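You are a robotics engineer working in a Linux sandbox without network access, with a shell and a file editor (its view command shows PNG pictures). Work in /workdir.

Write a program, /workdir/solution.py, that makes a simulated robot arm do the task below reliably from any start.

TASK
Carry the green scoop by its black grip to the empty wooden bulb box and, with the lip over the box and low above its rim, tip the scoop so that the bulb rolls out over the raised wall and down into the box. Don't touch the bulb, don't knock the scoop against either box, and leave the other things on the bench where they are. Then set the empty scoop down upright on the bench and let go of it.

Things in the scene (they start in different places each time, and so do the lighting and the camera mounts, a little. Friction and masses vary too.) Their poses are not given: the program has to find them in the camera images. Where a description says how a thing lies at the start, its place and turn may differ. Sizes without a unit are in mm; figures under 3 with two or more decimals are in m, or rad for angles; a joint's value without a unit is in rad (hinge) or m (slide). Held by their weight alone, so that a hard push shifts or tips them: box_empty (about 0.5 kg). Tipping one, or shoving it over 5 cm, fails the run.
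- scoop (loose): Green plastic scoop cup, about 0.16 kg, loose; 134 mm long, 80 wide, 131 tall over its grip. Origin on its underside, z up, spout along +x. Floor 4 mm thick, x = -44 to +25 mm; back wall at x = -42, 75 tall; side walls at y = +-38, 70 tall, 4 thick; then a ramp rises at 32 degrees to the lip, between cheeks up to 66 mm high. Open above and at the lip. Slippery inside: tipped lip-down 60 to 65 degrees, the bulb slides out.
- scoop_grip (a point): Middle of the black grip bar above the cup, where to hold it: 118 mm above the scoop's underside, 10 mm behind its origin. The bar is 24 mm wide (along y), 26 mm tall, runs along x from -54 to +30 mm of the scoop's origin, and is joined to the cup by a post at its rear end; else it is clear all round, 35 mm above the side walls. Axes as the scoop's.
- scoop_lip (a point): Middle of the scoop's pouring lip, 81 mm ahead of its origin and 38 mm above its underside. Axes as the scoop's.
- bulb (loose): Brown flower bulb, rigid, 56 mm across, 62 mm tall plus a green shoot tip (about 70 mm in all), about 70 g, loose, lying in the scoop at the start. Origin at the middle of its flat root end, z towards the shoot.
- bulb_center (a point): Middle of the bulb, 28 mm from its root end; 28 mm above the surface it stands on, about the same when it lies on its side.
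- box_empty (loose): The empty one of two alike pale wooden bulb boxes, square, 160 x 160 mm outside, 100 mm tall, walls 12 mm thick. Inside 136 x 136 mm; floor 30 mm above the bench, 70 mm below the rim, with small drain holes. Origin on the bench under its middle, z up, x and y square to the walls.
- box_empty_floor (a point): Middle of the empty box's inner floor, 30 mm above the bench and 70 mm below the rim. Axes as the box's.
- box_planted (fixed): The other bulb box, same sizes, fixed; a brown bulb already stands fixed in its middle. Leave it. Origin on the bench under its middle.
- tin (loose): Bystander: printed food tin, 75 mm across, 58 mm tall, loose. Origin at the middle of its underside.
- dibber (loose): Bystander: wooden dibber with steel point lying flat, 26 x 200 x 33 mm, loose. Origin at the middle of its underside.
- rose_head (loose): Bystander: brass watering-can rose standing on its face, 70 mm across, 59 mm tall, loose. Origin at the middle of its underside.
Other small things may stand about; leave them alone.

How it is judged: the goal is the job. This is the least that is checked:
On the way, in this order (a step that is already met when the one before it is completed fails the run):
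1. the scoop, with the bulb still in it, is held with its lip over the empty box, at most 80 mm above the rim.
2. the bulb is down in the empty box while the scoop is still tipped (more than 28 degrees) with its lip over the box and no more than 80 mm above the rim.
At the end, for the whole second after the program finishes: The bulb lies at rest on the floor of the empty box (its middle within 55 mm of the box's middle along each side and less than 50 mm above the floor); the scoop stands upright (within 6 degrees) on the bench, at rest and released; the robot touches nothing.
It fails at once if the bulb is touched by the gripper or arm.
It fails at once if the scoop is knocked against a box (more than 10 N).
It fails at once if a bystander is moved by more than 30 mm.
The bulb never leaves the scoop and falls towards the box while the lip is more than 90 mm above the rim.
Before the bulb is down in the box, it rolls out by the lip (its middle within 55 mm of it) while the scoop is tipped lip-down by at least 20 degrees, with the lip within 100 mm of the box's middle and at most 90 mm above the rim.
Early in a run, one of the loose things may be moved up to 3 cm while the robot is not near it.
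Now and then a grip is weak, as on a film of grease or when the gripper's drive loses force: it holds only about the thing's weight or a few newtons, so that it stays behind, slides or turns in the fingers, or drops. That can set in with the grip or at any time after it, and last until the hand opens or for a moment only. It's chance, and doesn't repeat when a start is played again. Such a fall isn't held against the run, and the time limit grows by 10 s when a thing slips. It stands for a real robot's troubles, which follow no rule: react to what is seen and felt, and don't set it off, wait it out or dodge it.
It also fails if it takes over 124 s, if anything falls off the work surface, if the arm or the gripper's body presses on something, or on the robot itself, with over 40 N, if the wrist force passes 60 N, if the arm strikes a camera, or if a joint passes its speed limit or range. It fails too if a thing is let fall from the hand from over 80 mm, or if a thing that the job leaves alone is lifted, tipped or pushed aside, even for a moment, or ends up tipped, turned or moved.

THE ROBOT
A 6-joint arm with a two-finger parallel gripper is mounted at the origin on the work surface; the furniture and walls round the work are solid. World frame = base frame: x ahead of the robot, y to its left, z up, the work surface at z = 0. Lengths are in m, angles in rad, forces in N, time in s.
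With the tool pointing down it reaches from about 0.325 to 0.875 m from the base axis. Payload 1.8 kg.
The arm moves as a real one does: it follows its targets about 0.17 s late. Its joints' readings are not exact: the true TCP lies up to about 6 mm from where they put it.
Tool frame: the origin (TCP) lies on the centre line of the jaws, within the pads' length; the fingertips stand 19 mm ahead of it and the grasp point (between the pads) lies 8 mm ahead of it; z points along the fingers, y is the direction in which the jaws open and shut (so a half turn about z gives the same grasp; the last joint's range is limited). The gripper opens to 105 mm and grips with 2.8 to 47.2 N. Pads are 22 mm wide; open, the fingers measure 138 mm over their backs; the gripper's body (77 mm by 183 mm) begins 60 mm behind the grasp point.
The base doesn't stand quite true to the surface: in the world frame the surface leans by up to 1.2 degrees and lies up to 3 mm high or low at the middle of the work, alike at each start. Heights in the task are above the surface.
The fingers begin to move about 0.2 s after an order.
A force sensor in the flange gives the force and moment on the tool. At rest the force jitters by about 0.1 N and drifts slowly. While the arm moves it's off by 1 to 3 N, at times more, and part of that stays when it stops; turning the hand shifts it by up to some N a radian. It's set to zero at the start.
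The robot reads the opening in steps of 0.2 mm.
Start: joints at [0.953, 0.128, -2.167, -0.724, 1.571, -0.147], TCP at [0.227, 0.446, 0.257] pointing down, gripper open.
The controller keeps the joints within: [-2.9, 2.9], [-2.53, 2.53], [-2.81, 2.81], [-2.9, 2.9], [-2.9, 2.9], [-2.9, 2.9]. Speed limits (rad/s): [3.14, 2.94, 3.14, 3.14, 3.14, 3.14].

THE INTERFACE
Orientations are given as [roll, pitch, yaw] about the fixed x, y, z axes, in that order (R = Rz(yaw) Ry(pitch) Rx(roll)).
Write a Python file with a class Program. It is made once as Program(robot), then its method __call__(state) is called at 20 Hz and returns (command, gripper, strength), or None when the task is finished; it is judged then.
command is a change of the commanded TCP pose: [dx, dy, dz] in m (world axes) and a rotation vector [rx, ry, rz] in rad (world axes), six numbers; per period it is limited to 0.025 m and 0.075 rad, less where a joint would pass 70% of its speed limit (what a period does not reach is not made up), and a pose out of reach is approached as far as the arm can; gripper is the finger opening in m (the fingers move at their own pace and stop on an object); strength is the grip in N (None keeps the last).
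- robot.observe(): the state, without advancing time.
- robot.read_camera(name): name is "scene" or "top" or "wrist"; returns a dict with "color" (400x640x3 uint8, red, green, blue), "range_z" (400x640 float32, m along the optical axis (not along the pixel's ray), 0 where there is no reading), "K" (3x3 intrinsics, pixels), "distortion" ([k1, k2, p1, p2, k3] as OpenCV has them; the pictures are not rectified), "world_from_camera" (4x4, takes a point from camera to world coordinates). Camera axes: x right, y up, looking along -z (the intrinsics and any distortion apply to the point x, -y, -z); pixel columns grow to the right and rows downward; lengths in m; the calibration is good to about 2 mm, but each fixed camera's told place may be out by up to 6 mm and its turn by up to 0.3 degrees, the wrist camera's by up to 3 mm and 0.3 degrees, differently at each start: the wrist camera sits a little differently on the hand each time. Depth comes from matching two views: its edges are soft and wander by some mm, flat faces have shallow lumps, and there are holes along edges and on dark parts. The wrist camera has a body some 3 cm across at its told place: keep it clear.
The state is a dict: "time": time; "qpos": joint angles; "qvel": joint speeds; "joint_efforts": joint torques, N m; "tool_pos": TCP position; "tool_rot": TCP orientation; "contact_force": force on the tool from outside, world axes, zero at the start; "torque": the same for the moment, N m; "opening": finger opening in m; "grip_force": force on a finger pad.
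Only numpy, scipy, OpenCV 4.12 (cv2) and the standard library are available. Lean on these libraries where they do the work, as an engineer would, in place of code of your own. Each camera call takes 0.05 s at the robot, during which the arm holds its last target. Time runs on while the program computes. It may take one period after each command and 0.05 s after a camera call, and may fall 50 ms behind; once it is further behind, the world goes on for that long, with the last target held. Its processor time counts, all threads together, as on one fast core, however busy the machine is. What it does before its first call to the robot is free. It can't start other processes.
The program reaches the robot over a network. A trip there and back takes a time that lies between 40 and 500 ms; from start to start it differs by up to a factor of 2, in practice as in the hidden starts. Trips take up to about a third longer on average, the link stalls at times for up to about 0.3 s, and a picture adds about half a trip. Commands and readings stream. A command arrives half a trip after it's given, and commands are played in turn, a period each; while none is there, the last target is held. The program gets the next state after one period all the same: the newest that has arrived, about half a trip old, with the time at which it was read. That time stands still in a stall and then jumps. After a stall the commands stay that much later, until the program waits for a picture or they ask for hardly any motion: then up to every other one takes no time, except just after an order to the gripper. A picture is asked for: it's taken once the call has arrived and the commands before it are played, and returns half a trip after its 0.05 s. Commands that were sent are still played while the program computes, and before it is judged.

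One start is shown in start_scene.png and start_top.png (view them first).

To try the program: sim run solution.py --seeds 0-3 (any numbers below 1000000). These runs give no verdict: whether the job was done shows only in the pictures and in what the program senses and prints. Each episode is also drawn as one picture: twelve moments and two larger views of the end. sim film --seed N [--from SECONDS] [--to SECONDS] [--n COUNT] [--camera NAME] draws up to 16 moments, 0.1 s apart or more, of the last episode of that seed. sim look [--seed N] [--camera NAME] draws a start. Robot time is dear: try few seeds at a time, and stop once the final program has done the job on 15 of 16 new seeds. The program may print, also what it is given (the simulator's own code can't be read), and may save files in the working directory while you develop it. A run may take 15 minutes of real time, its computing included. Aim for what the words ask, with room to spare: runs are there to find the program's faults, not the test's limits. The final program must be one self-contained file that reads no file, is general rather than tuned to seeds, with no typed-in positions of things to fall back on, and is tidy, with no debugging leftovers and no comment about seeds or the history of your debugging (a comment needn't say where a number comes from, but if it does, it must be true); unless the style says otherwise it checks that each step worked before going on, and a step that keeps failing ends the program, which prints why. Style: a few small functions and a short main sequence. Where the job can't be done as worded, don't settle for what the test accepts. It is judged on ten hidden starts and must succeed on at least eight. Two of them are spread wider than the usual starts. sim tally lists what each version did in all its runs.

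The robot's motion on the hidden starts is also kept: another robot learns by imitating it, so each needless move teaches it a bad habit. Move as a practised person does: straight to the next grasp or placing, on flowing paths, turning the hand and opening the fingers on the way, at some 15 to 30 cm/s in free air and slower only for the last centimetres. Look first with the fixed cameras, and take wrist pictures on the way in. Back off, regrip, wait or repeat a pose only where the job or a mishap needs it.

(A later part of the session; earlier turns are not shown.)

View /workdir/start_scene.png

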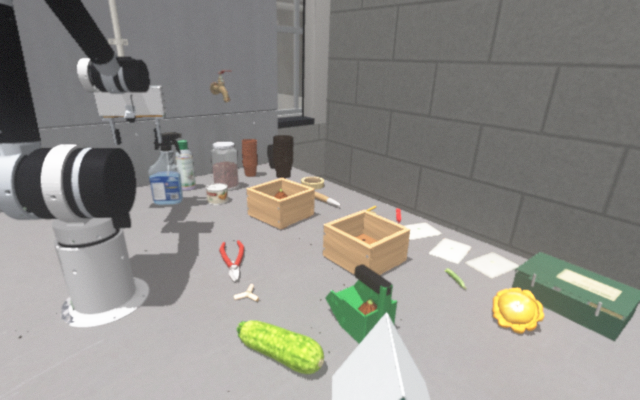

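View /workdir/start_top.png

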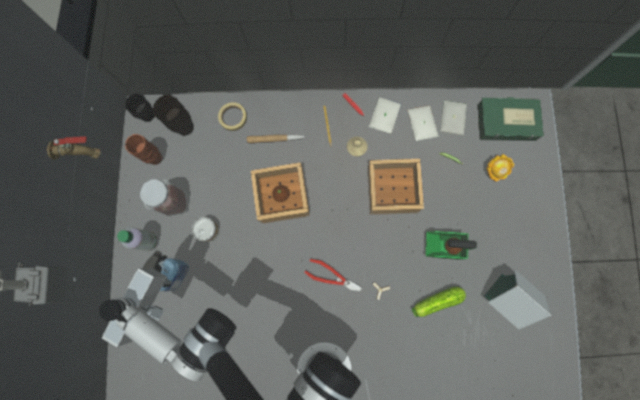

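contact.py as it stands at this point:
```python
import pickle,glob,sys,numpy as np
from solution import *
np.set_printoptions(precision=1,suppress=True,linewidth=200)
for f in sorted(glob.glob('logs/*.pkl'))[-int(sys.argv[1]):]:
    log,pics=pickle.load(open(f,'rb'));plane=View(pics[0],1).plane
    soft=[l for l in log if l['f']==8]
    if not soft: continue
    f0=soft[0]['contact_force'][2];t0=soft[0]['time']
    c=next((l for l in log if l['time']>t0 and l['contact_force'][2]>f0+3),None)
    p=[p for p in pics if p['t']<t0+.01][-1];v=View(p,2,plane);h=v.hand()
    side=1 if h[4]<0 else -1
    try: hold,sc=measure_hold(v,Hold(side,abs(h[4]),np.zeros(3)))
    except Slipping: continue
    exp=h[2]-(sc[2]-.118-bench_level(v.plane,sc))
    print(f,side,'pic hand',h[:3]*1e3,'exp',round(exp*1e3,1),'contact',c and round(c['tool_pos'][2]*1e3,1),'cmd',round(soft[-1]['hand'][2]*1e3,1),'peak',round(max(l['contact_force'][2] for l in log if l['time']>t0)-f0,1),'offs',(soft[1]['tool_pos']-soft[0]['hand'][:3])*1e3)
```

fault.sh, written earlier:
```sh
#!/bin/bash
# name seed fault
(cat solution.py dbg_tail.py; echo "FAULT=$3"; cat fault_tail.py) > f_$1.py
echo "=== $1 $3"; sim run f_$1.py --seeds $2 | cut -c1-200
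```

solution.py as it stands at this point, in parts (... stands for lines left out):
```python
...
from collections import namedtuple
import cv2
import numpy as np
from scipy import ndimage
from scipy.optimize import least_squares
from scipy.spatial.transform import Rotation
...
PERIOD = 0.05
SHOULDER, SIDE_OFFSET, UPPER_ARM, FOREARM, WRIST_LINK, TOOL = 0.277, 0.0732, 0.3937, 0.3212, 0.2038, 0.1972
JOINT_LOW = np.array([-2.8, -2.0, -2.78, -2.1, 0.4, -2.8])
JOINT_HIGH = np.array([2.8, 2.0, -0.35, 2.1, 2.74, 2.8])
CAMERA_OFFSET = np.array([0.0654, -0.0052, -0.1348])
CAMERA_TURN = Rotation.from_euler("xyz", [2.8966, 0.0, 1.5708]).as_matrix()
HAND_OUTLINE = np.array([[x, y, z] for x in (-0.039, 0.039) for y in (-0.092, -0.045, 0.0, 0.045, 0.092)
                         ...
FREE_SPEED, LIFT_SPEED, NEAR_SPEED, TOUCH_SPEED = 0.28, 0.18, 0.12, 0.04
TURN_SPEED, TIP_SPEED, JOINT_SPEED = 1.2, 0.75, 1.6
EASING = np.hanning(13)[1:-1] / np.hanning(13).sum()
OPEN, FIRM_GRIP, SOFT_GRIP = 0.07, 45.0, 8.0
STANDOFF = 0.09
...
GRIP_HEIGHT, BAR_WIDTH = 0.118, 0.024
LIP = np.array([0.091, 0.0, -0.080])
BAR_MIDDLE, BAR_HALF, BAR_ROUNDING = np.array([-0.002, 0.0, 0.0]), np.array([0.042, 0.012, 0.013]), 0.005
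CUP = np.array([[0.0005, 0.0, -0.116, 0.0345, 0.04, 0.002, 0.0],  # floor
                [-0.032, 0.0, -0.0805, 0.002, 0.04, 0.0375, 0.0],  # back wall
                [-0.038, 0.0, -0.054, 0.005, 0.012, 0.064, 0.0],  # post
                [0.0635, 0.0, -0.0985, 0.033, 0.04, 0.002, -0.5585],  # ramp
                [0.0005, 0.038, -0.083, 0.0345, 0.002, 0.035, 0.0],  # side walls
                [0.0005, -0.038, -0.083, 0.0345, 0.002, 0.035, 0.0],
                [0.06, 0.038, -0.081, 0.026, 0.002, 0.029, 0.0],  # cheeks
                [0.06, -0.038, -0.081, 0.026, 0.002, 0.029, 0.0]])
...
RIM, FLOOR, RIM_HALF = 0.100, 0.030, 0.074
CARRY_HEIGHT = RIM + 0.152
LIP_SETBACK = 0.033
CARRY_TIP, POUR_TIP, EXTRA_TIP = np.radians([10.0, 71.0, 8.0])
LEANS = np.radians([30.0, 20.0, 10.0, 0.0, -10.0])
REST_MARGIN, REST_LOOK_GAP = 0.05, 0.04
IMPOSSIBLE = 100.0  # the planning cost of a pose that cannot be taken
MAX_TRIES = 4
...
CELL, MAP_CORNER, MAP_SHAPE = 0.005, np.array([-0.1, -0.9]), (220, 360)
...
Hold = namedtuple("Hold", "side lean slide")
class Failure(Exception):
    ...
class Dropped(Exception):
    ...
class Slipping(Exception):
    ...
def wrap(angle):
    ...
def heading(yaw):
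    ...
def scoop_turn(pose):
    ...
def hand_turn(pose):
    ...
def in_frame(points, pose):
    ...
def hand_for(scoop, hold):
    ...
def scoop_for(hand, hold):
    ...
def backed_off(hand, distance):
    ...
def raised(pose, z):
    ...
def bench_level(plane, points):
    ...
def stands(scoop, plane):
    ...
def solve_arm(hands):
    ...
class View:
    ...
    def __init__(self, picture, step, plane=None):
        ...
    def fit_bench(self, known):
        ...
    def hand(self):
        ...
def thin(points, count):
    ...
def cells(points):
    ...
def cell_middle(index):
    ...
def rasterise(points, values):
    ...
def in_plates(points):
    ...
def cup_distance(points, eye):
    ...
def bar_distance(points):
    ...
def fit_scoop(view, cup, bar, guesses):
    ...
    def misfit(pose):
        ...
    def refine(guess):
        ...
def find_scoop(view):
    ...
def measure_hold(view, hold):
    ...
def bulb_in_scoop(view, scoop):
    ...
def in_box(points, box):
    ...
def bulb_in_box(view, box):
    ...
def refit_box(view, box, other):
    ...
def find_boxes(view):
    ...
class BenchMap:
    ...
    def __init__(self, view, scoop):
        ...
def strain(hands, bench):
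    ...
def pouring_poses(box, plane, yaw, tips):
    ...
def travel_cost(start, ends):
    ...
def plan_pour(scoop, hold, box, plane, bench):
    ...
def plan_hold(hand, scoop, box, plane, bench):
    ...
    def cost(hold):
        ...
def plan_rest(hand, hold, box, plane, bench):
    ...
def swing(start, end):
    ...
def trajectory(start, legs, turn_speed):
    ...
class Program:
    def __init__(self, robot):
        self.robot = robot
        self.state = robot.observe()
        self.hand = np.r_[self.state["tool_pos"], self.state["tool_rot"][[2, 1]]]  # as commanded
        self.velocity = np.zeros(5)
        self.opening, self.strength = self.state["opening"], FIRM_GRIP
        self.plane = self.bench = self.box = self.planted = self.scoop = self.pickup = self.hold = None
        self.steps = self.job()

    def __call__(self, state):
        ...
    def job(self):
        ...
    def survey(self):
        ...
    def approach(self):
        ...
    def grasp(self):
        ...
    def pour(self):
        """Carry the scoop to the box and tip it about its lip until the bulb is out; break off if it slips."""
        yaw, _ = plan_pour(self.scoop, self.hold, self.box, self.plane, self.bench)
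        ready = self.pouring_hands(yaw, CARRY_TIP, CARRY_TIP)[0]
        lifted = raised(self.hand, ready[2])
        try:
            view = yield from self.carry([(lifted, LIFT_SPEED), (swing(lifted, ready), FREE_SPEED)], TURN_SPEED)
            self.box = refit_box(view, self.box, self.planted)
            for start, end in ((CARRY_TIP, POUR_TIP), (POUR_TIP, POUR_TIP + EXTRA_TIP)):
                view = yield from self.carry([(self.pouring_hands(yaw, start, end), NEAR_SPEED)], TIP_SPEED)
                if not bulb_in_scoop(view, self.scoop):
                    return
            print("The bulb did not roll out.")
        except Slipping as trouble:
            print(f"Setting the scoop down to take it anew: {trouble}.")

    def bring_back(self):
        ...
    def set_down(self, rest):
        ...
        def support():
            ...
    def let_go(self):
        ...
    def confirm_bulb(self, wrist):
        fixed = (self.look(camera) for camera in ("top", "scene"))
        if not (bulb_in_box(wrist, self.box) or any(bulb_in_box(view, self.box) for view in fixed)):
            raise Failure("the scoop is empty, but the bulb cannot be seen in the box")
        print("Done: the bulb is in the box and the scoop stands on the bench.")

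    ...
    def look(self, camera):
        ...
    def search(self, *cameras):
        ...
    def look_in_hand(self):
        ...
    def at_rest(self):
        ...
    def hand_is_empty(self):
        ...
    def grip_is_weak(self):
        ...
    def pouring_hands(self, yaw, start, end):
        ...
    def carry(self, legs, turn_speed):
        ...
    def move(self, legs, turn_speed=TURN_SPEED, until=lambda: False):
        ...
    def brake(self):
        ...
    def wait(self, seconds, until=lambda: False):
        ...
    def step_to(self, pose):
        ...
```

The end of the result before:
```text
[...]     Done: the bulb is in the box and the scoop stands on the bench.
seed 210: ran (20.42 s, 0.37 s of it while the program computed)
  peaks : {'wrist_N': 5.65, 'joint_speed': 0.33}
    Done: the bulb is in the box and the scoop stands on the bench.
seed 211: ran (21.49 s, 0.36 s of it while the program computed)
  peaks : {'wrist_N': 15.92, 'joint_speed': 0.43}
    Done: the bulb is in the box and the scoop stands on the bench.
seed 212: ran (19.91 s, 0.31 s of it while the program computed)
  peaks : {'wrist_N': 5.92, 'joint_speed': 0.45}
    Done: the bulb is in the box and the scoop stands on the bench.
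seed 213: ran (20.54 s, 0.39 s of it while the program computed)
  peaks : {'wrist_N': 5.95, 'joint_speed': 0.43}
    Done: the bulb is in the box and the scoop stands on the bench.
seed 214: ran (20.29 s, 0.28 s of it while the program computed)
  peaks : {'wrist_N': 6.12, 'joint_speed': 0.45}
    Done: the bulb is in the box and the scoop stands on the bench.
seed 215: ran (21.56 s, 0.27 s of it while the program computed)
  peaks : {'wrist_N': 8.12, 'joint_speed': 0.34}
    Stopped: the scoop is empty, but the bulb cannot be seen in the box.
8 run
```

```bash
cd /workdir; python3 - <<'E'
import cv2,numpy as np,re
F=re.findall(r'picture: (\S+)',open('o3.txt').read())[1:]
ims=[]
for f in F:
    im=cv2.imread(f)[675:,600:][90:330,130:530].copy();cv2.putText(im,f.split('_')[-1][:-4],(4,16),0,.6,(0,255,255),2);ims.append(im)
cv2.imwrite('m.png',np.vstack([np.hstack(ims[i:i+4]) for i in range(0,16,4)]));print(F[-1])
import shutil;shutil.copy(F[-1],'m2.png')
E
cat solution.py dbg_tail.py > dbg.py; for s in 202 205 211; do sim run dbg.py --seeds $s | grep -E "peaks|log |Done|Stop|Set"; done
```

View /workdir/m.png

View /workdir/m2.png

```text
/workdir/pics/film_68_215.png
  peaks (forces smoothed over 0.04 s; joint_speed as a share of its limit): {'wrist_N': 5.89, 'joint_speed': 0.51}
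    log 21401328_3080
    Done: the bulb is in the box and the scoop stands on the bench.
  peaks (forces smoothed over 0.04 s; joint_speed as a share of its limit): {'wrist_N': 8.1, 'joint_speed': 0.51}
    log 21433828_3112
    Done: the bulb is in the box and the scoop stands on the bench.
  peaks (forces smoothed over 0.04 s; joint_speed as a share of its limit): {'wrist_N': 16.3, 'joint_speed': 0.44}
    log 21463953_3132
    Done: the bulb is in the box and the scoop stands on the bench.
```

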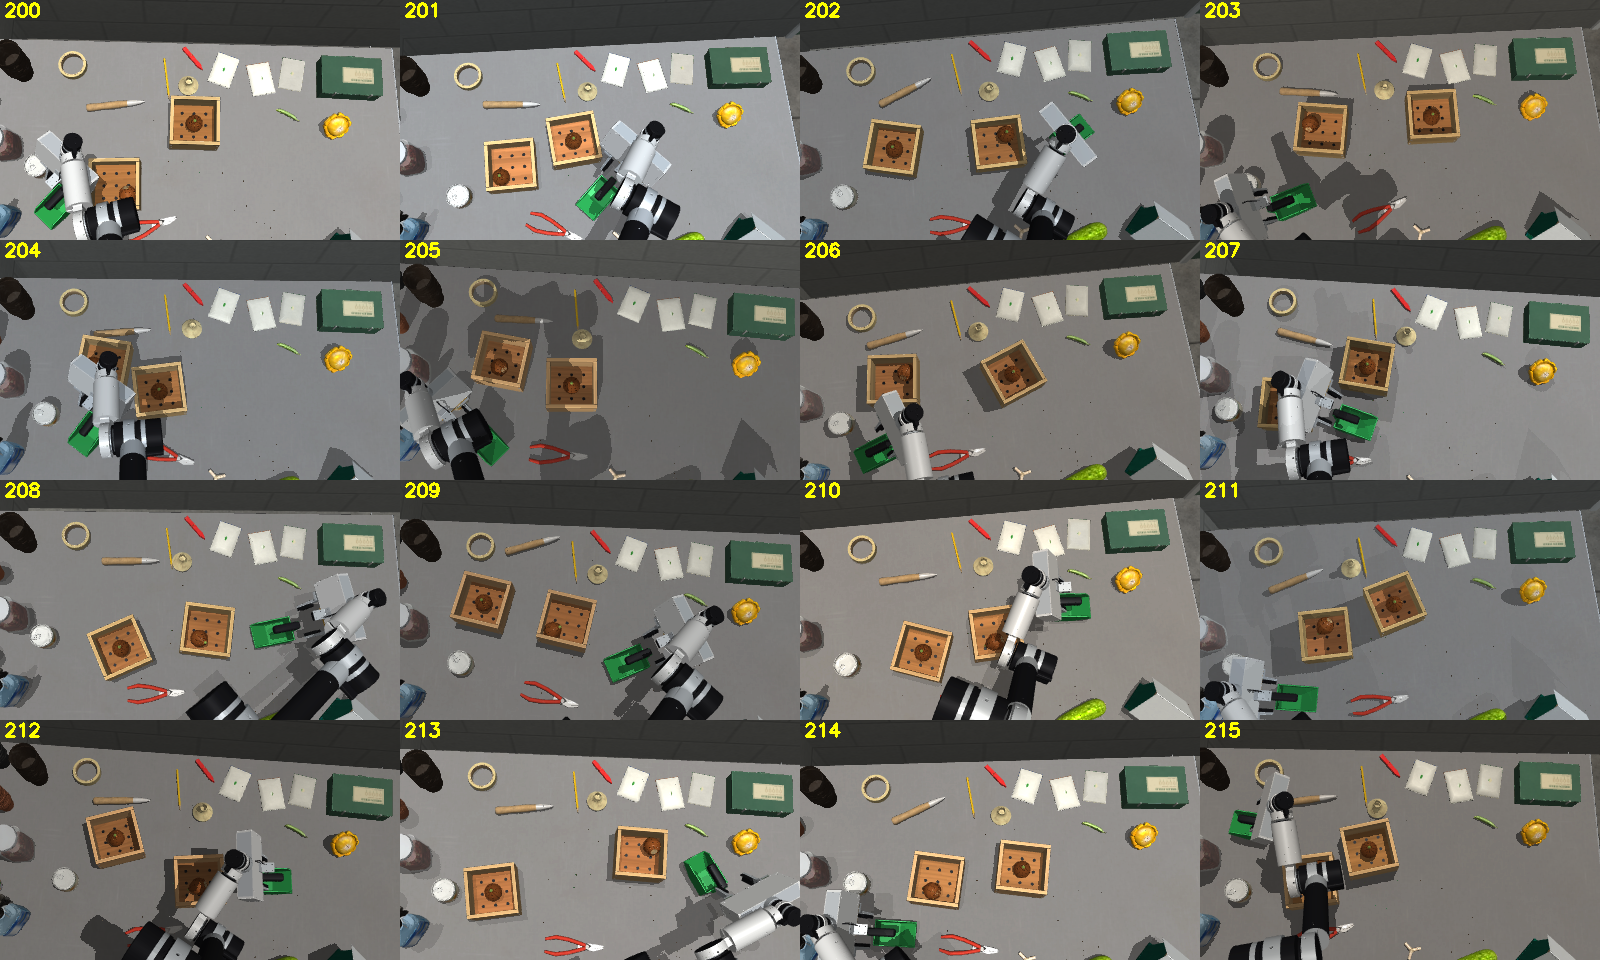

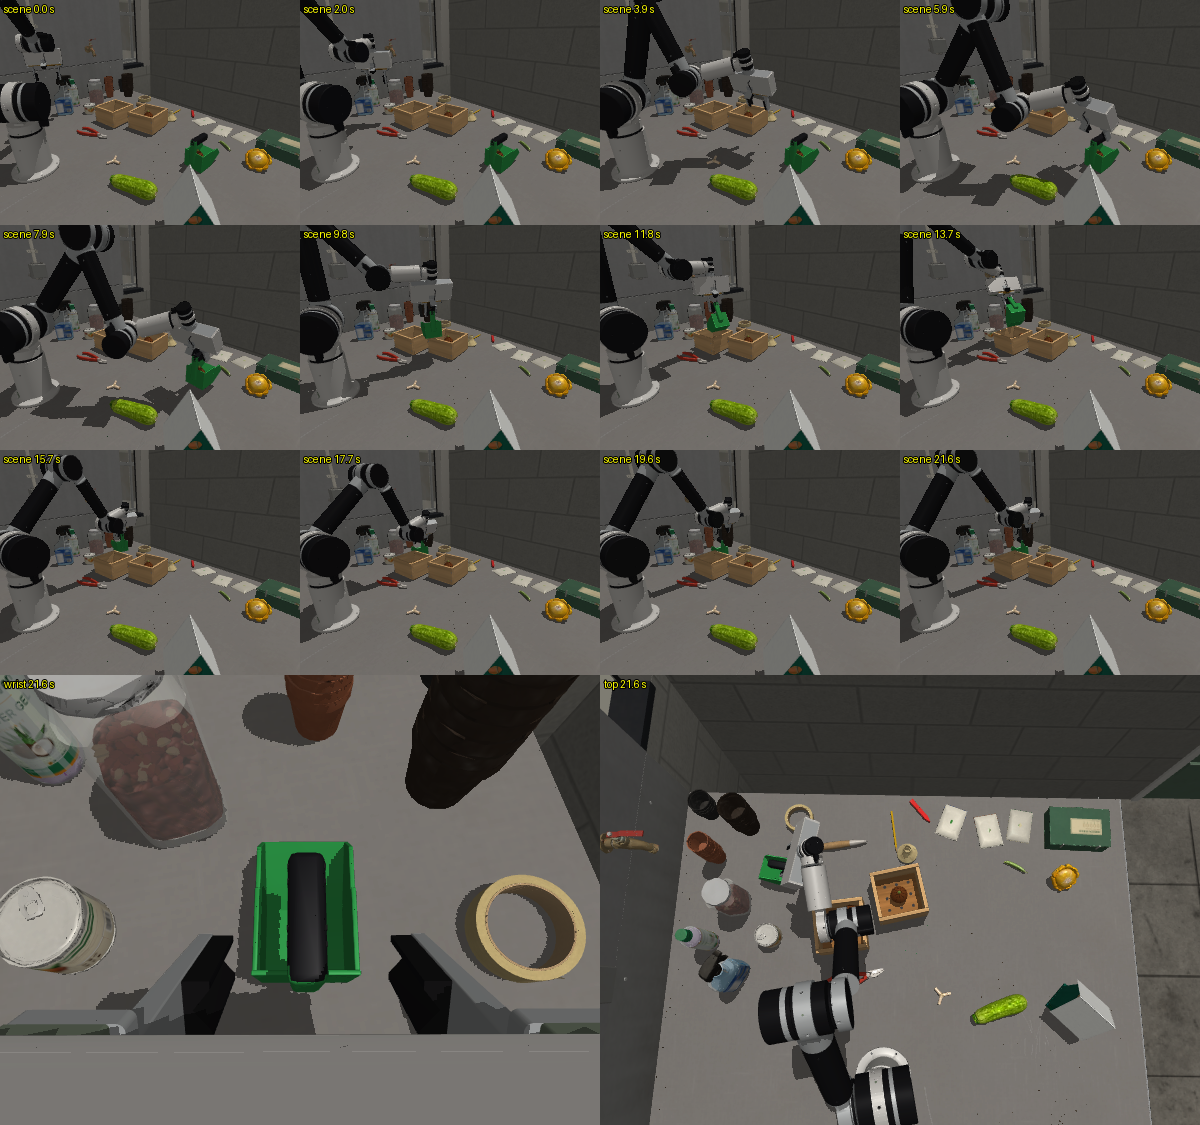

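```bash
cd /workdir; sim film --seed 215 --from 12.6 --to 15.6 --n 8 --camera wrist; python3 contact.py 3; python3 - <<'E'
import pickle,glob,numpy as np
np.set_printoptions(precision=2,suppress=True,linewidth=200)
log,pics=pickle.load(open(glob.glob('logs/21463953*')[0],'rb'))
F=np.array([l['contact_force'] for l in log]);d=np.linalg.norm(F[3:]-F[:-3],axis=1)
i=d.argmax()
print([(round(log[k]['time'],1),d[k].round(1)) for k in np.argsort(-d)[:10]])
for l in log[i-12:i+16]: print(f"{l['time']:.2f}",(l['tool_pos']*1000).round(1),(l['hand'][:3]*1000).round(1),l['contact_force'].round(1),l['torque'],round(l['opening']*1000,1),round(l['grip_force'],1))
E
```

```bash
cd /workdir; cp $(ls -t pics/part_* | head -1) m.png
```

View /workdir/m.png

```text
picture: /workdir/pics/part_1_215.png
[(18.1, np.float64(16.1)), (18.2, np.float64(16.1)), (17.5, np.float64(16.0)), (18.1, np.float64(16.0)), (17.5, np.float64(15.3)), (17.6, np.float64(10.8)), (7.5, np.float64(9.7)), (7.4, np.float64(9.5)), (17.4, np.float64(7.2)), (7.4, np.float64(7.0))]
17.52 [323.1 241.9 116. ] [322.8 241.8 112.1] [-0.   0.2 -2.2] [ 0.33 -0.05  0.01] 23.9 8.0
17.57 [323.2 242.3 115.3] [322.8 241.8 112.1] [-1.6  1.5  4.7] [-0.    0.34 -0.14] 23.9 8.0
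17.62 [323.7 242.9 115. ] [322.8 241.8 112.1] [-4.  -0.4 12.5] [-0.73  0.84 -0.27] 23.9 8.0
17.68 [324.2 243.1 115. ] [322.8 241.8 112.1] [-3.4 -1.1 13.4] [-0.87  0.82 -0.22] 23.9 8.0
17.73 [324.4 243.1 114.9] [322.8 241.8 112.1] [-4.1 -1.6 14.7] [-1.03  0.94 -0.22] 23.9 8.0
17.77 [324.5 243.2 115. ] [322.8 241.8 112.1] [-3.8 -1.3 14.2] [-0.99  0.88 -0.21] 23.9 8.0
17.82 [324.6 243.2 114.9] [322.8 241.8 112.1] [-4.  -1.4 14.1] [-0.95  0.84 -0.2 ] 23.9 8.0
17.88 [324.6 243.2 114.9] [322.8 241.8 112.1] [-4.6 -1.4 15.6] [-1.12  1.02 -0.25] 23.9 8.0
17.93 [324.6 243.2 114.9] [322.8 241.8 112.1] [-4.5 -1.7 15.1] [-1.1   1.02 -0.25] 23.9 8.0
17.98 [324.6 243.2 114.9] [322.8 241.8 112.1] [-4.4 -1.7 15.4] [-1.08  1.01 -0.25] 23.9 8.0
18.02 [324.6 243.2 114.9] [322.8 241.8 112.1] [-5.  -1.4 15.2] [-1.12  1.02 -0.26] 23.9 8.0
18.07 [324.6 243.2 115. ] [322.8 241.8 112.1] [-4.7 -1.7 15.1] [-1.12  1.03 -0.26] 23.9 8.0
18.12 [324.6 243.2 114.9] [322.8 241.8 112.1] [-4.5 -1.9 15.4] [-1.12  1.02 -0.25] 23.9 8.0
18.18 [324.6 243.2 114.9] [322.8 241.8 112.1] [-4.5 -1.5 15.4] [-1.12  1.03 -0.25] 23.9 8.0
18.23 [324.3 243.1 114.6] [322.8 241.8 112.1] [0.8 1.1 0.4] [ 0.25 -0.07  0.03] 28.1 0.0
18.27 [324.  242.9 114.2] [322.8 241.8 112.1] [0.5 0.8 0.3] [ 0.22 -0.04  0.02] 35.8 0.0
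18.32 [323.8 242.8 113.9] [322.8 241.8 112.2] [-0.1  0.6  0.1] [ 0.22 -0.02  0.02] 44.6 0.0
18.38 [323.7 242.7 113.7] [322.9 242.  112.7] [-0.1  0.5 -0.4] [ 0.22 -0.02  0.02] 54.1 0.0
18.43 [323.7 242.7 113.6] [322.9 242.4 113.8] [-0.1  0.9  0.1] [ 0.21 -0.03  0.02] 63.1 0.0
18.48 [323.7 242.7 113.6] [323.  243.2 116. ] [-0.   1.  -0.1] [ 0.21 -0.02  0.02] 67.5 0.0
18.52 [323.7 242.7 113.6] [323.2 244.4 119.6] [-0.   0.8 -0.2] [ 0.23 -0.02  0.02] 69.1 0.0
18.57 [323.7 242.7 113.6] [323.4 246.1 124.5] [-0.1  0.4  0.1] [ 0.22 -0.02  0.02] 69.7 0.0
18.62 [323.7 242.7 113.6] [323.7 248.3 130.8] [ 0.1  0.7 -0.5] [ 0.24 -0.02  0.01] 69.9 0.0
18.68 [323.7 242.7 113.6] [324.  250.8 138.2] [-0.1  0.9 -0. ] [ 0.23 -0.03  0.01] 69.9 0.0
18.73 [323.7 242.7 113.6] [324.3 253.6 146.2] [ 0.1  0.5 -0.1] [ 0.23 -0.02  0.01] 69.9 0.0
18.77 [323.7 242.7 113.6] [324.7 256.5 154.6] [ 0.   0.7 -0.2] [ 0.23 -0.02  0.01] 69.9 0.0
18.82 [323.6 242.9 113.6] [325.1 259.4 163. ] [-0.6  0.8  0. ] [ 0.23 -0.01  0.01] 69.9 0.0
18.88 [323.3 242.7 113.3] [325.4 262.2 171.1] [-0.   1.2  0.4] [ 0.22 -0.04  0.01] 69.9 0.0
Traceback (most recent call last):
  File "/workdir/contact.py", line 12, in <module>
    try: hold,sc=measure_hold(v,Hold(side,abs(h[4]),np.zeros(3)))
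         ^^^^^^^
ValueError: too many values to unpack (expected 2)
```

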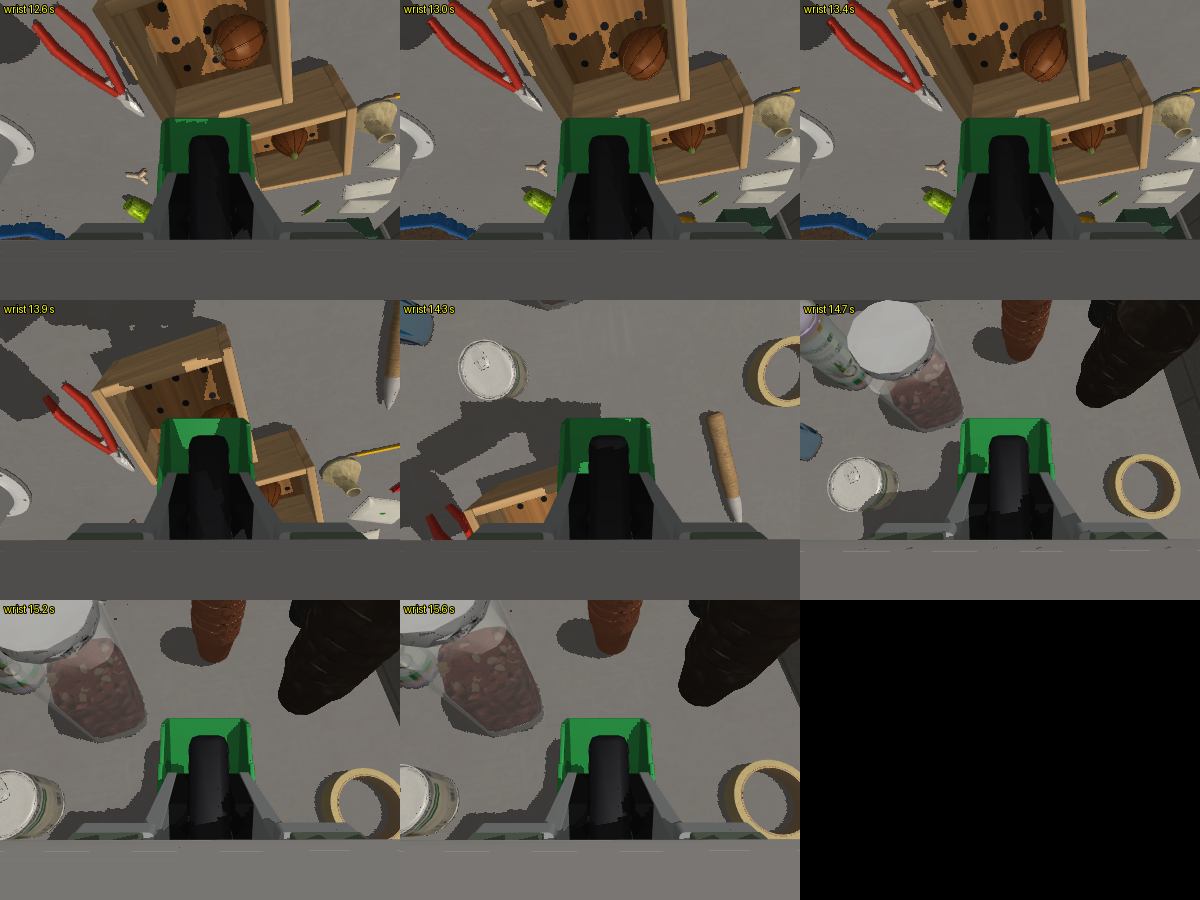

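```bash
cd /workdir; python3 - <<'E'
s=open('solution.py').read()
def rep(a,b):
    global s
    assert a in s,a
    s=s.replace(a,b)
rep('''        self.steps = self.job()
''','''        self.bulb_landed = False
        self.steps = self.job()
''')
rep('''                if not bulb_in_scoop(view, self.scoop):
                    return
''','''                if not bulb_in_scoop(view, self.scoop):
                    self.bulb_landed = bulb_in_box(view, self.box)
                    return
''')
rep('''        if not (bulb_in_box(wrist, self.box) or any(bulb_in_box(view, self.box) for view in fixed)):
            raise Failure("the scoop is empty, but the bulb cannot be seen in the box")
''','''        if not (self.bulb_landed or bulb_in_box(wrist, self.box) or any(bulb_in_box(view, self.box) for view in fixed)):
            raise Failure("the scoop stands empty, but no camera shows the bulb in the box")
''')
open('solution.py','w').write(s)
E
awk 'length>120' solution.py
(./fault.sh a 215 "('grasp',0,'grease',9999)"; ./fault.sh b 201 "('grasp',6,'drive',9999)"; ./fault.sh c 208 "('check1',16,'drive',9999)"; ./fault.sh d 209 "('check2',0,'grease',12)"; ./fault.sh e 210 "('grasp',0,'drop',8)" ) | sed 's/ lvl.* F/ F/; s/box \[[^]]*\]//' | grep -v "approach\|printed\|drawn\|1 run\|bring_back"
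```

```text
=== a ('grasp',0,'grease',9999)
seed 215: ran (31.37 s, 0.5 s of it while the program computed)
  peaks (forces smoothed over 0.04 s; joint_speed as a share of its limit): {'wrist_N': 9.34, 'joint_speed': 0.34}
    log 21523295_3241
    7.0 grasp scoop [ 0.48  -0.427  0.116  6.286 -0.007 -0.001] hold (1, 0.524, array([0., 0., 0.]))  F [ 2.  -1.5  4. ] 45 0.0237
    FAULT at 7.0
    10.4 check scoop [0.44  0.029 0.249 1.379 0.18  0.   ] hold (1, 0.533, array([-0.002,  0.   ,  0.001]))  F [-1.1 -0.7 -1.1] 3 0.0239
    Setting the scoop down to take it anew: the grip went weak.
    10.4 pour scoop [0.44  0.029 0.249 1.379 0.18  0.   ] hold (1, 0.533, array([-0.002,  0.   ,  0.001]))  F [-1.1 -0.7 -1.1] 3 0.0239
    12.9 check scoop [ 0.368 -0.189  0.161  1.404 -0.012  0.   ] hold (1, 0.525, array([-0.002, -0.   ,  0.001]))  F [-1.5 -0.8 -0.5] 3 0.0239
    14.3 set_down scoop [ 0.368 -0.189  0.161  1.404 -0.012  0.   ] hold (1, 0.525, array([-0.002, -0.   ,  0.001]))  F [-2.6 -0.2  3.8] 45 0.0239
    16.5 let_go scoop [ 0.368 -0.193  0.116  1.401 -0.005 -0.005] hold (1, 0.525, array([-0.002, -0.   ,  0.001]))  F [-1.4 -1.1  1.3] 0 0.0699
    18.6 grasp scoop [ 0.368 -0.193  0.116  1.401 -0.005 -0.005] hold (1, 0.524, array([0., 0., 0.]))  F [-1.9 -0.8  1.8] 45 0.0237
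    21.2 check scoop [0.434 0.031 0.25  1.402 0.172 0.   ] hold (1, 0.533, array([-0.001, -0.   ,  0.001]))  F [-1.2 -0.4 -1.1] 45 0.0237
    23.7 check scoop [0.458 0.155 0.249 1.401 1.207 0.   ] hold (1, 0.522, array([-0.001, -0.   ,  0.001]))  F [-0.9 -0.2 -4.1] 45 0.0237
    23.7 pour scoop [0.458 0.155 0.249 1.401 1.207 0.   ] hold (1, 0.522, array([-0.001, -0.   ,  0.001]))  F [-0.9 -0.2 -4.1] 45 0.0237
    26.3 check scoop [0.638 0.337 0.161 1.408 0.001 0.   ] hold (1, 0.522, array([-0.001,  0.   ,  0.001]))  F [-1.3 -1.  -0.2] 45 0.0237
    27.6 set_down scoop [0.638 0.337 0.161 1.408 0.001 0.   ] hold (1, 0.522, array([-0.001,  0.   ,  0.001]))  F [-1.5 -0.6  3.5] 8 0.0239
    29.9 let_go scoop [ 0.637  0.333  0.115  1.411 -0.005  0.004] hold (1, 0.522, array([-0.001,  0.   ,  0.001]))  F [-0.9 -0.8  1.2] 0 0.0699
    Done: the bulb is in the box and the scoop stands on the bench.
=== b ('grasp',6,'drive',9999)
seed 201: ran (28.15 s, 0.45 s of it while the program computed)
  peaks (forces smoothed over 0.04 s; joint_speed as a share of its limit): {'wrist_N': 4.41, 'joint_speed': 0.51}
    log 21557328_3264
    6.6 grasp scoop [ 0.552 -0.311  0.116  4.091 -0.003 -0.007] hold (-1, 0.524, array([0., 0., 0.]))  F [-1.7  0.5  3.8] 45 0.0237
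    FAULT at 6.9
    7.9 check scoop [ 0.549 -0.309  0.168  4.096 -0.01   0.   ] hold (-1, 0.517, array([ 0.005, -0.   ,  0.009]))  F [-1.2 -1.7 -2.6] 3 0.0239
    Setting the scoop down to take it anew: the grip went weak.
    7.9 pour scoop [ 0.549 -0.309  0.168  4.096 -0.01   0.   ] hold (-1, 0.517, array([ 0.005, -0.   ,  0.009]))  F [-1.2 -1.7 -2.6] 3 0.0239
    9.0 check scoop [ 0.553 -0.311  0.159  4.093 -0.003  0.   ] hold (-1, 0.512, array([0.005, 0.   , 0.009]))  F [-0.5 -1.4 -2.3] 3 0.0239
    10.5 set_down scoop [ 0.553 -0.311  0.159  4.093 -0.003  0.   ] hold (-1, 0.512, array([0.005, 0.   , 0.009]))  F [-0.8 -1.1 -0.7] 3 0.0239
    12.7 let_go scoop [ 0.553 -0.311  0.116  4.089 -0.003 -0.008] hold (-1, 0.512, array([0.005, 0.   , 0.009]))  F [-0.9 -1.5 -0.3] 0 0.0699
    14.7 grasp scoop [ 0.553 -0.311  0.116  4.089 -0.003 -0.008] hold (-1, 0.524, array([0., 0., 0.]))  F [-0.1 -2.1 -1.9] 45 0.0237
    17.9 check scoop [0.575 0.073 0.247 2.357 0.171 0.   ] hold (-1, 0.522, array([-0.   , -0.   ,  0.002]))  F [ 1.2 -1.3 -2.3] 45 0.0237
    20.4 check scoop [0.494 0.166 0.254 2.339 1.216 0.   ] hold (-1, 0.511, array([-0.   ,  0.   ,  0.001]))  F [ 3.3 -3.5  0.6] 45 0.0237
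    20.4 pour scoop [0.494 0.166 0.254 2.339 1.216 0.   ] hold (-1, 0.511, array([-0.   ,  0.   ,  0.001]))  F [ 3.3 -3.5  0.6] 45 0.0237
    23.1 check scoop [ 0.398 -0.129  0.159  2.348  0.004  0.   ] hold (-1, 0.513, array([ 0.   , -0.   ,  0.002]))  F [ 1.2 -0.5 -1. ] 45 0.0237
    24.5 set_down scoop [ 0.398 -0.129  0.159  2.348  0.004  0.   ] hold (-1, 0.513, array([ 0.   , -0.   ,  0.002]))  F [ 0.1 -1.   1.5] 8 0.0239
    26.6 let_go scoop [ 0.399 -0.132  0.116  2.341 -0.008  0.004] hold (-1, 0.513, array([ 0.   , -0.   ,  0.002]))  F [ 0.2 -0.5 -0.2] 0 0.0699
    Done: the bulb is in the box and the scoop stands on the bench.
=== c ('check1',16,'drive',9999)
seed 208: ran (31.57 s, 0.49 s of it while the program computed)
  peaks (forces smoothed over 0.04 s; joint_speed as a share of its limit): {'wrist_N': 6.63, 'joint_speed': 0.51}
    log 21600561_3290
    6.9 grasp scoop [ 0.517 -0.488  0.116  1.781 -0.01  -0.003] hold (-1, 0.524, array([0., 0., 0.]))  F [-0.5  4.9 -1.5] 45 0.0237
    9.3 check scoop [ 0.521 -0.26   0.252  1.784  0.162  0.   ] hold (-1, 0.512, array([0.003, 0.002, 0.003]))  F [-1.1  4.3 -1.7] 45 0.0237
    FAULT at 10.1167
    10.9 check scoop [ 0.511 -0.194  0.247  1.782  0.151  0.   ] hold (-1, -0.089, array([0.001, 0.001, 0.008]))  F [-0.9  3.9 -3.9] 3 0.0239
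    Setting the scoop down to take it anew: the grip went weak.
    10.9 pour scoop [ 0.511 -0.194  0.247  1.782  0.151  0.   ] hold (-1, -0.089, array([0.001, 0.001, 0.008]))  F [-0.9  3.9 -3.9] 3 0.0239
    13.1 check scoop [ 0.504 -0.386  0.16   1.783 -0.001  0.   ] hold (-1, -0.09, array([0.   , 0.001, 0.009]))  F [-1.4  3.7 -2.6] 3 0.0239
    14.3 set_down scoop [ 0.504 -0.386  0.16   1.783 -0.001  0.   ] hold (-1, -0.09, array([0.   , 0.001, 0.009]))  F [-2.   4.2  2. ] 3 0.0239
    16.2 let_go scoop [ 0.504 -0.389  0.118  1.777 -0.009 -0.005] hold (-1, -0.09, array([0.   , 0.001, 0.009]))  F [-0.9  3.3  0.2] 0 0.0699
    19.7 grasp scoop [ 0.504 -0.39   0.117  1.778 -0.008 -0.007] hold (-1, 0.524, array([0., 0., 0.]))  F [-1.4  4.8 -0.4] 45 0.0237
    21.8 check scoop [ 0.519 -0.258  0.253  1.78   0.164  0.   ] hold (-1, 0.52, array([0.001, 0.002, 0.001]))  F [-1.1  4.3 -1.5] 45 0.0237
    24.2 check scoop [ 0.499 -0.139  0.256  1.774  1.221  0.   ] hold (-1, 0.512, array([0.001, 0.001, 0.001]))  F [-0.2  1.8 -2. ] 45 0.0237
    24.2 pour scoop [ 0.499 -0.139  0.256  1.774  1.221  0.   ] hold (-1, 0.512, array([0.001, 0.001, 0.001]))  F [-0.2  1.8 -2. ] 45 0.0237
    26.8 check scoop [ 0.504 -0.386  0.161  1.78   0.007  0.   ] hold (-1, 0.517, array([0.   , 0.001, 0.001]))  F [-1.1  4.6 -0.2] 45 0.0237
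    28.1 set_down scoop [ 0.504 -0.386  0.161  1.78   0.007  0.   ] hold (-1, 0.517, array([0.   , 0.001, 0.001]))  F [-2.   4.2  4.2] 8 0.0239
    30.1 let_go scoop [ 0.503 -0.388  0.117  1.775 -0.005 -0.007] hold (-1, 0.517, array([0.   , 0.001, 0.001]))  F [-1.5  4.9  1.3] 0 0.0699
    Done: the bulb is in the box and the scoop stands on the bench.
=== d ('check2',0,'grease',12)
seed 209: ran (19.8 s, 0.37 s of it while the program computed)
  peaks (forces smoothed over 0.04 s; joint_speed as a share of its limit): {'wrist_N': 7.16, 'joint_speed': 0.55}
    log 21651464_3315
    6.5 grasp scoop [ 0.569 -0.291  0.116  2.355 -0.003 -0.005] hold (-1, 0.524, array([0., 0., 0.]))  F [ 2.3 -3.3  0.3] 45 0.0237
    8.9 check scoop [ 0.614 -0.112  0.254  2.016  0.171  0.   ] hold (-1, 0.52, array([-0.   , -0.   , -0.001]))  F [ 2.6 -3.8 -2.9] 45 0.0237
    11.3 check scoop [0.572 0.006 0.253 2.004 1.215 0.   ] hold (-1, 0.513, array([-0.   , -0.001, -0.001]))  F [ 2.6 -3.6  0.2] 45 0.0237
    11.3 pour scoop [0.572 0.006 0.253 2.004 1.215 0.   ] hold (-1, 0.513, array([-0.   , -0.001, -0.001]))  F [ 2.6 -3.6  0.2] 45 0.0237
    FAULT at 10.8667
    13.8 check scoop [ 0.458 -0.22   0.153  2.008 -1.046  0.   ] hold (-1, -0.534, array([ 0.003, -0.   ,  0.006]))  F [ 2.5 -3.3 -2.1] 45 0.0237
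    15.9 set_down scoop [ 0.458 -0.22   0.153  2.008 -1.046  0.   ] hold (-1, -0.534, array([ 0.003, -0.   ,  0.006]))  F [ 1.1 -3.   4.7] 45 0.0239
    17.9 let_go scoop [ 0.456 -0.223  0.116  2.002 -0.005 -0.003] hold (-1, -0.534, array([ 0.003, -0.   ,  0.006]))  F [ 2.7 -3.4  0.9] 0 0.0699
    Done: the bulb is in the box and the scoop stands on the bench.
=== e ('grasp',0,'drop',8)
seed 210: ran (27.71 s, 0.52 s of it while the program computed)
  peaks (forces smoothed over 0.04 s; joint_speed as a share of its limit): {'wrist_N': 5.84, 'joint_speed': 0.33}
    log 21677779_3341
    6.6 grasp scoop [ 0.582 -0.293  0.116  4.648 -0.001 -0.006] hold (-1, 0.524, array([0., 0., 0.]))  F [-1.3  0.   0.3] 45 0.0237
    FAULT at 6.575
    7.9 check scoop [ 0.582 -0.293  0.116  4.648 -0.001 -0.006] hold (-1, 0.524, array([0., 0., 0.]))  F [-0.7 -1.1 -0.6] 0 0.0004
    7.9 pour scoop [ 0.582 -0.293  0.116  4.648 -0.001 -0.006] hold (-1, 0.524, array([0., 0., 0.]))  F [-0.7 -1.1 -0.6] 0 0.0004
    Looking for the scoop: it has left the fingers.
    10.4 let_go scoop [ 0.584 -0.293  0.117  4.652 -0.001 -0.007] hold (-1, 0.524, array([0., 0., 0.]))  F [-0.9 -1.2 -0.2] 0 0.0699
    13.8 grasp scoop [ 0.584 -0.293  0.117  4.656 -0.002 -0.004] hold (-1, 0.524, array([0., 0., 0.]))  F [-1.5 -0.4  0.6] 45 0.0237
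    16.7 check scoop [ 0.499 -0.029  0.251  4.649  0.172  0.   ] hold (-1, 0.522, array([0.   , 0.003, 0.001]))  F [-0.6 -0.8 -2.5] 45 0.0237
    19.3 check scoop [ 0.491 -0.122  0.254  4.663  1.214  0.   ] hold (-1, 0.514, array([0.   , 0.002, 0.002]))  F [-0.3  1.7 -0. ] 45 0.0237
    19.3 pour scoop [ 0.491 -0.122  0.254  4.663  1.214  0.   ] hold (-1, 0.514, array([0.   , 0.002, 0.002]))  F [-0.3  1.7 -0. ] 45 0.0237
    22.0 check scoop [ 0.562 -0.362  0.163  4.647  0.004  0.   ] hold (-1, 0.514, array([0.   , 0.003, 0.002]))  F [-0.4 -0.8 -1.3] 45 0.0237
    23.3 set_down scoop [ 0.562 -0.362  0.163  4.647  0.004  0.   ] hold (-1, 0.514, array([0.   , 0.003, 0.002]))  F [-1.9  0.1  4.3] 8 0.0239
    25.6 let_go scoop [ 0.561 -0.356  0.116  4.655 -0.002 -0.002] hold (-1, 0.514, array([0.   , 0.003, 0.002]))  F [-0.5 -0.8 -0.2] 0 0.0699
    Done: the bulb is in the box and the scoop stands on the bench.
```

```bash
cd /workdir; (sim run solution.py --seeds 300-307; sim run solution.py --seeds 308-315) | tee o4.txt | sed 's/(forces smoothed.*limit)//' | grep -v "printed\|drawn"; python3 - <<'E'
import cv2,numpy as np,re
F=re.findall(r'picture: (\S+)',open('o4.txt').read())
ims=[]
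for f in F:
    I=cv2.imread(f);im=np.hstack([I[675:,600:][90:330,130:470],cv2.resize(I[675:,:600][:,150:450],(160,240))]);cv2.putText(im,f.split('_')[-1][:-4],(4,16),0,.6,(0,255,255),2);ims.append(im)
cv2.imwrite('m.png',np.vstack([np.hstack(ims[i:i+4]) for i in range(0,16,4)]))
E
```

View /workdir/m.png

```text
seed 300: ran (21.35 s, 0.32 s of it while the program computed)
  peaks : {'wrist_N': 6.35, 'joint_speed': 0.37}
    Done: the bulb is in the box and the scoop stands on the bench.
seed 301: ran (24.21 s, 0.4 s of it while the program computed)
  peaks : {'wrist_N': 6.19, 'joint_speed': 0.37}
    Setting the scoop down to take it anew: the grip went weak.
    Done: the bulb is in the box and the scoop stands on the bench.
seed 302: ran (19.38 s, 0.31 s of it while the program computed)
  peaks : {'wrist_N': 16.51, 'joint_speed': 0.45}
    Done: the bulb is in the box and the scoop stands on the bench.
seed 303: ran (20.14 s, 0.36 s of it while the program computed)
  peaks : {'wrist_N': 6.54, 'joint_speed': 0.51}
    Done: the bulb is in the box and the scoop stands on the bench.
seed 304: ran (29.24 s, 0.43 s of it while the program computed)
  peaks : {'wrist_N': 10.28, 'joint_speed': 0.44}
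    Setting the scoop down to take it anew: the grip went weak.
    Done: the bulb is in the box and the scoop stands on the bench.
seed 305: ran (19.73 s, 0.32 s of it while the program computed)
  peaks : {'wrist_N': 17.23, 'joint_speed': 0.38}
    Done: the bulb is in the box and the scoop stands on the bench.
seed 306: ran (18.85 s, 0.36 s of it while the program computed)
  peaks : {'wrist_N': 5.8, 'joint_speed': 0.44}
    Done: the bulb is in the box and the scoop stands on the bench.
seed 307: ran (19.7 s, 0.35 s of it while the program computed)
  peaks : {'wrist_N': 6.4, 'joint_speed': 0.51}
    Done: the bulb is in the box and the scoop stands on the bench.
8 run
seed 308: ran (19.11 s, 0.34 s of it while the program computed)
  peaks : {'wrist_N': 6.2, 'joint_speed': 0.5}
    Done: the bulb is in the box and the scoop stands on the bench.
seed 309: ran (21.67 s, 0.34 s of it while the program computed)
  peaks : {'wrist_N': 8.33, 'joint_speed': 0.46}
    Done: the bulb is in the box and the scoop stands on the bench.
seed 310: ran (20.71 s, 0.32 s of it while the program computed)
  peaks : {'wrist_N': 6.44, 'joint_speed': 0.37}
    Done: the bulb is in the box and the scoop stands on the bench.
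seed 311: ran (18.81 s, 0.39 s of it while the program computed)
  peaks : {'wrist_N': 15.85, 'joint_speed': 0.46}
    Done: the bulb is in the box and the scoop stands on the bench.
seed 312: ran (20.82 s, 0.39 s of it while the program computed)
  peaks : {'wrist_N': 6.53, 'joint_speed': 0.39}
    Done: the bulb is in the box and the scoop stands on the bench.
seed 313: ran (20.12 s, 0.33 s of it while the program computed)
  peaks : {'wrist_N': 7.71, 'joint_speed': 0.42}
    Done: the bulb is in the box and the scoop stands on the bench.
seed 314: ran (20.48 s, 0.36 s of it while the program computed)
  peaks : {'wrist_N': 7.28, 'joint_speed': 0.51}
    Done: the bulb is in the box and the scoop stands on the bench.
seed 315: ran (18.43 s, 0.3 s of it while the program computed)
  peaks : {'wrist_N': 5.96, 'joint_speed': 0.51}
    Done: the bulb is in the box and the scoop stands on the bench.
8 run
```

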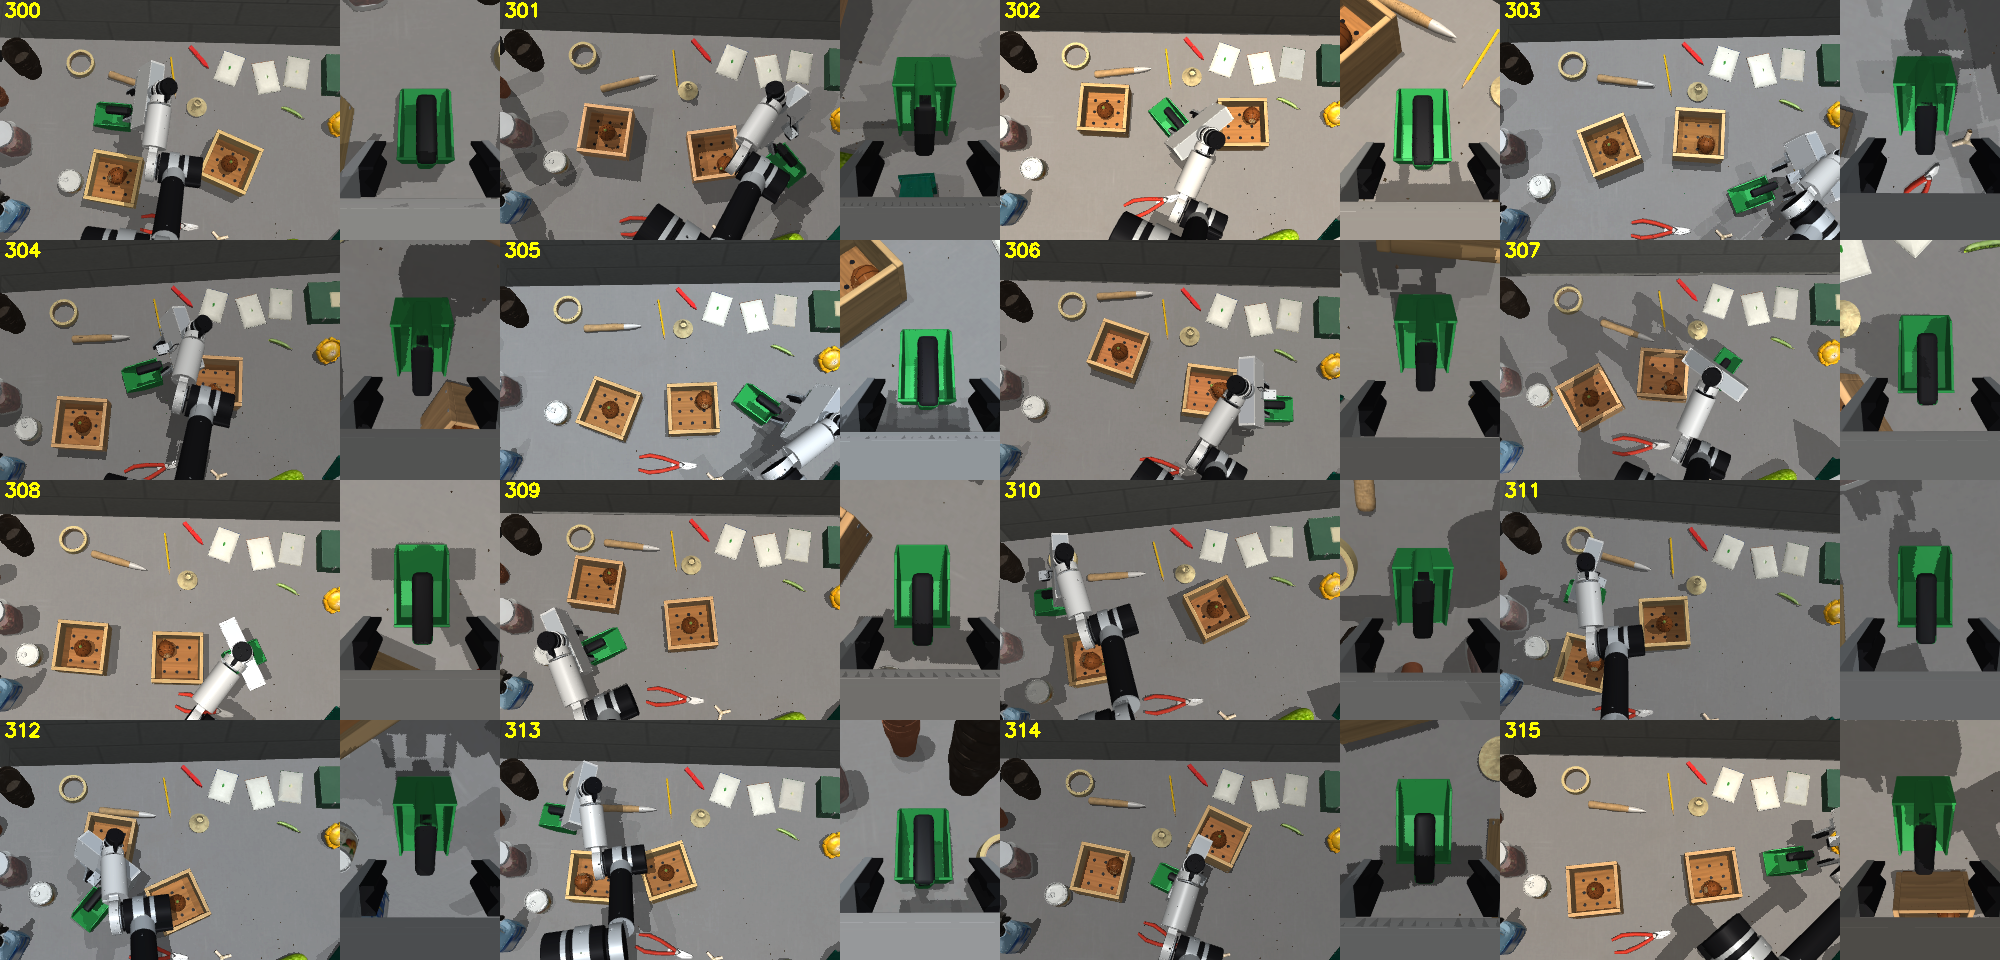

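```bash
cd /workdir; sim tally | tail -15; grep -nE "open\(|pickle|seed|debug|print\(" solution.py; wc -l solution.py; mkdir -p dev && mv f_*.py t*.py probe*.py dbg*.py fault* lib.py off.py plantest.py replay.py contact.py show.py o?.txt m*.png data d2 logs dev/; ls
```

```text
versions 1-17: 39 runs
version 18, f_d.py: 1 runs, on seeds 6; peak wrist force 4 N, highest fall 101 mm, largest shift of a thing to be left alone 0 mm
version 19, f_b.py: 2 runs, on seeds 4,12; peak wrist force 7 N, highest fall 116 mm, largest shift of a thing to be left alone 3 mm
version 20, f_c.py: 1 runs, on seeds 11; peak wrist force 6 N, highest fall 10 mm, largest shift of a thing to be left alone 0 mm
version 21, solution.py: 8 runs, on seeds 100-107; peak wrist force 8 N, highest fall 116 mm, largest shift of a thing to be left alone 0 mm
version 22, solution.py: 17 runs, on seeds 103,200-215; peak wrist force 17 N, highest fall 105 mm, largest shift of a thing to be left alone 0 mm
version 23, dbg.py: 3 runs, on seeds 202,205,211; peak wrist force 16 N, highest fall 94 mm, largest shift of a thing to be left alone 0 mm
version 24, f_a.py: 1 runs, on seeds 215; peak wrist force 9 N, highest fall 92 mm, largest shift of a thing to be left alone 0 mm
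version 25, f_b.py: 1 runs, on seeds 201; peak wrist force 4 N, highest fall 84 mm, largest shift of a thing to be left alone 0 mm
version 26, f_c.py: 1 runs, on seeds 208; peak wrist force 7 N, highest fall 95 mm, largest shift of a thing to be left alone 0 mm
version 27, f_d.py: 1 runs, on seeds 209; peak wrist force 7 N, highest fall 94 mm, largest shift of a thing to be left alone 0 mm
version 28, f_e.py: 1 runs, on seeds 210; peak wrist force 6 N, highest fall 87 mm, largest shift of a thing to be left alone 0 mm
version 29, solution.py as it stands: 16 runs, on seeds 300-315; peak wrist force 17 N, highest fall 114 mm, largest shift of a thing to be left alone 0 mm
471:            print(f"Stopped: {failure}.")
488:                print(f"Looking for the scoop: {trouble}.")
543:            print("The bulb did not roll out.")
545:            print(f"Setting the scoop down to take it anew: {trouble}.")
596:        print("Done: the bulb is in the box and the scoop stands on the bench.")
676 solution.py
dev
pics
solution.py
start_scene.png
start_top.png
```

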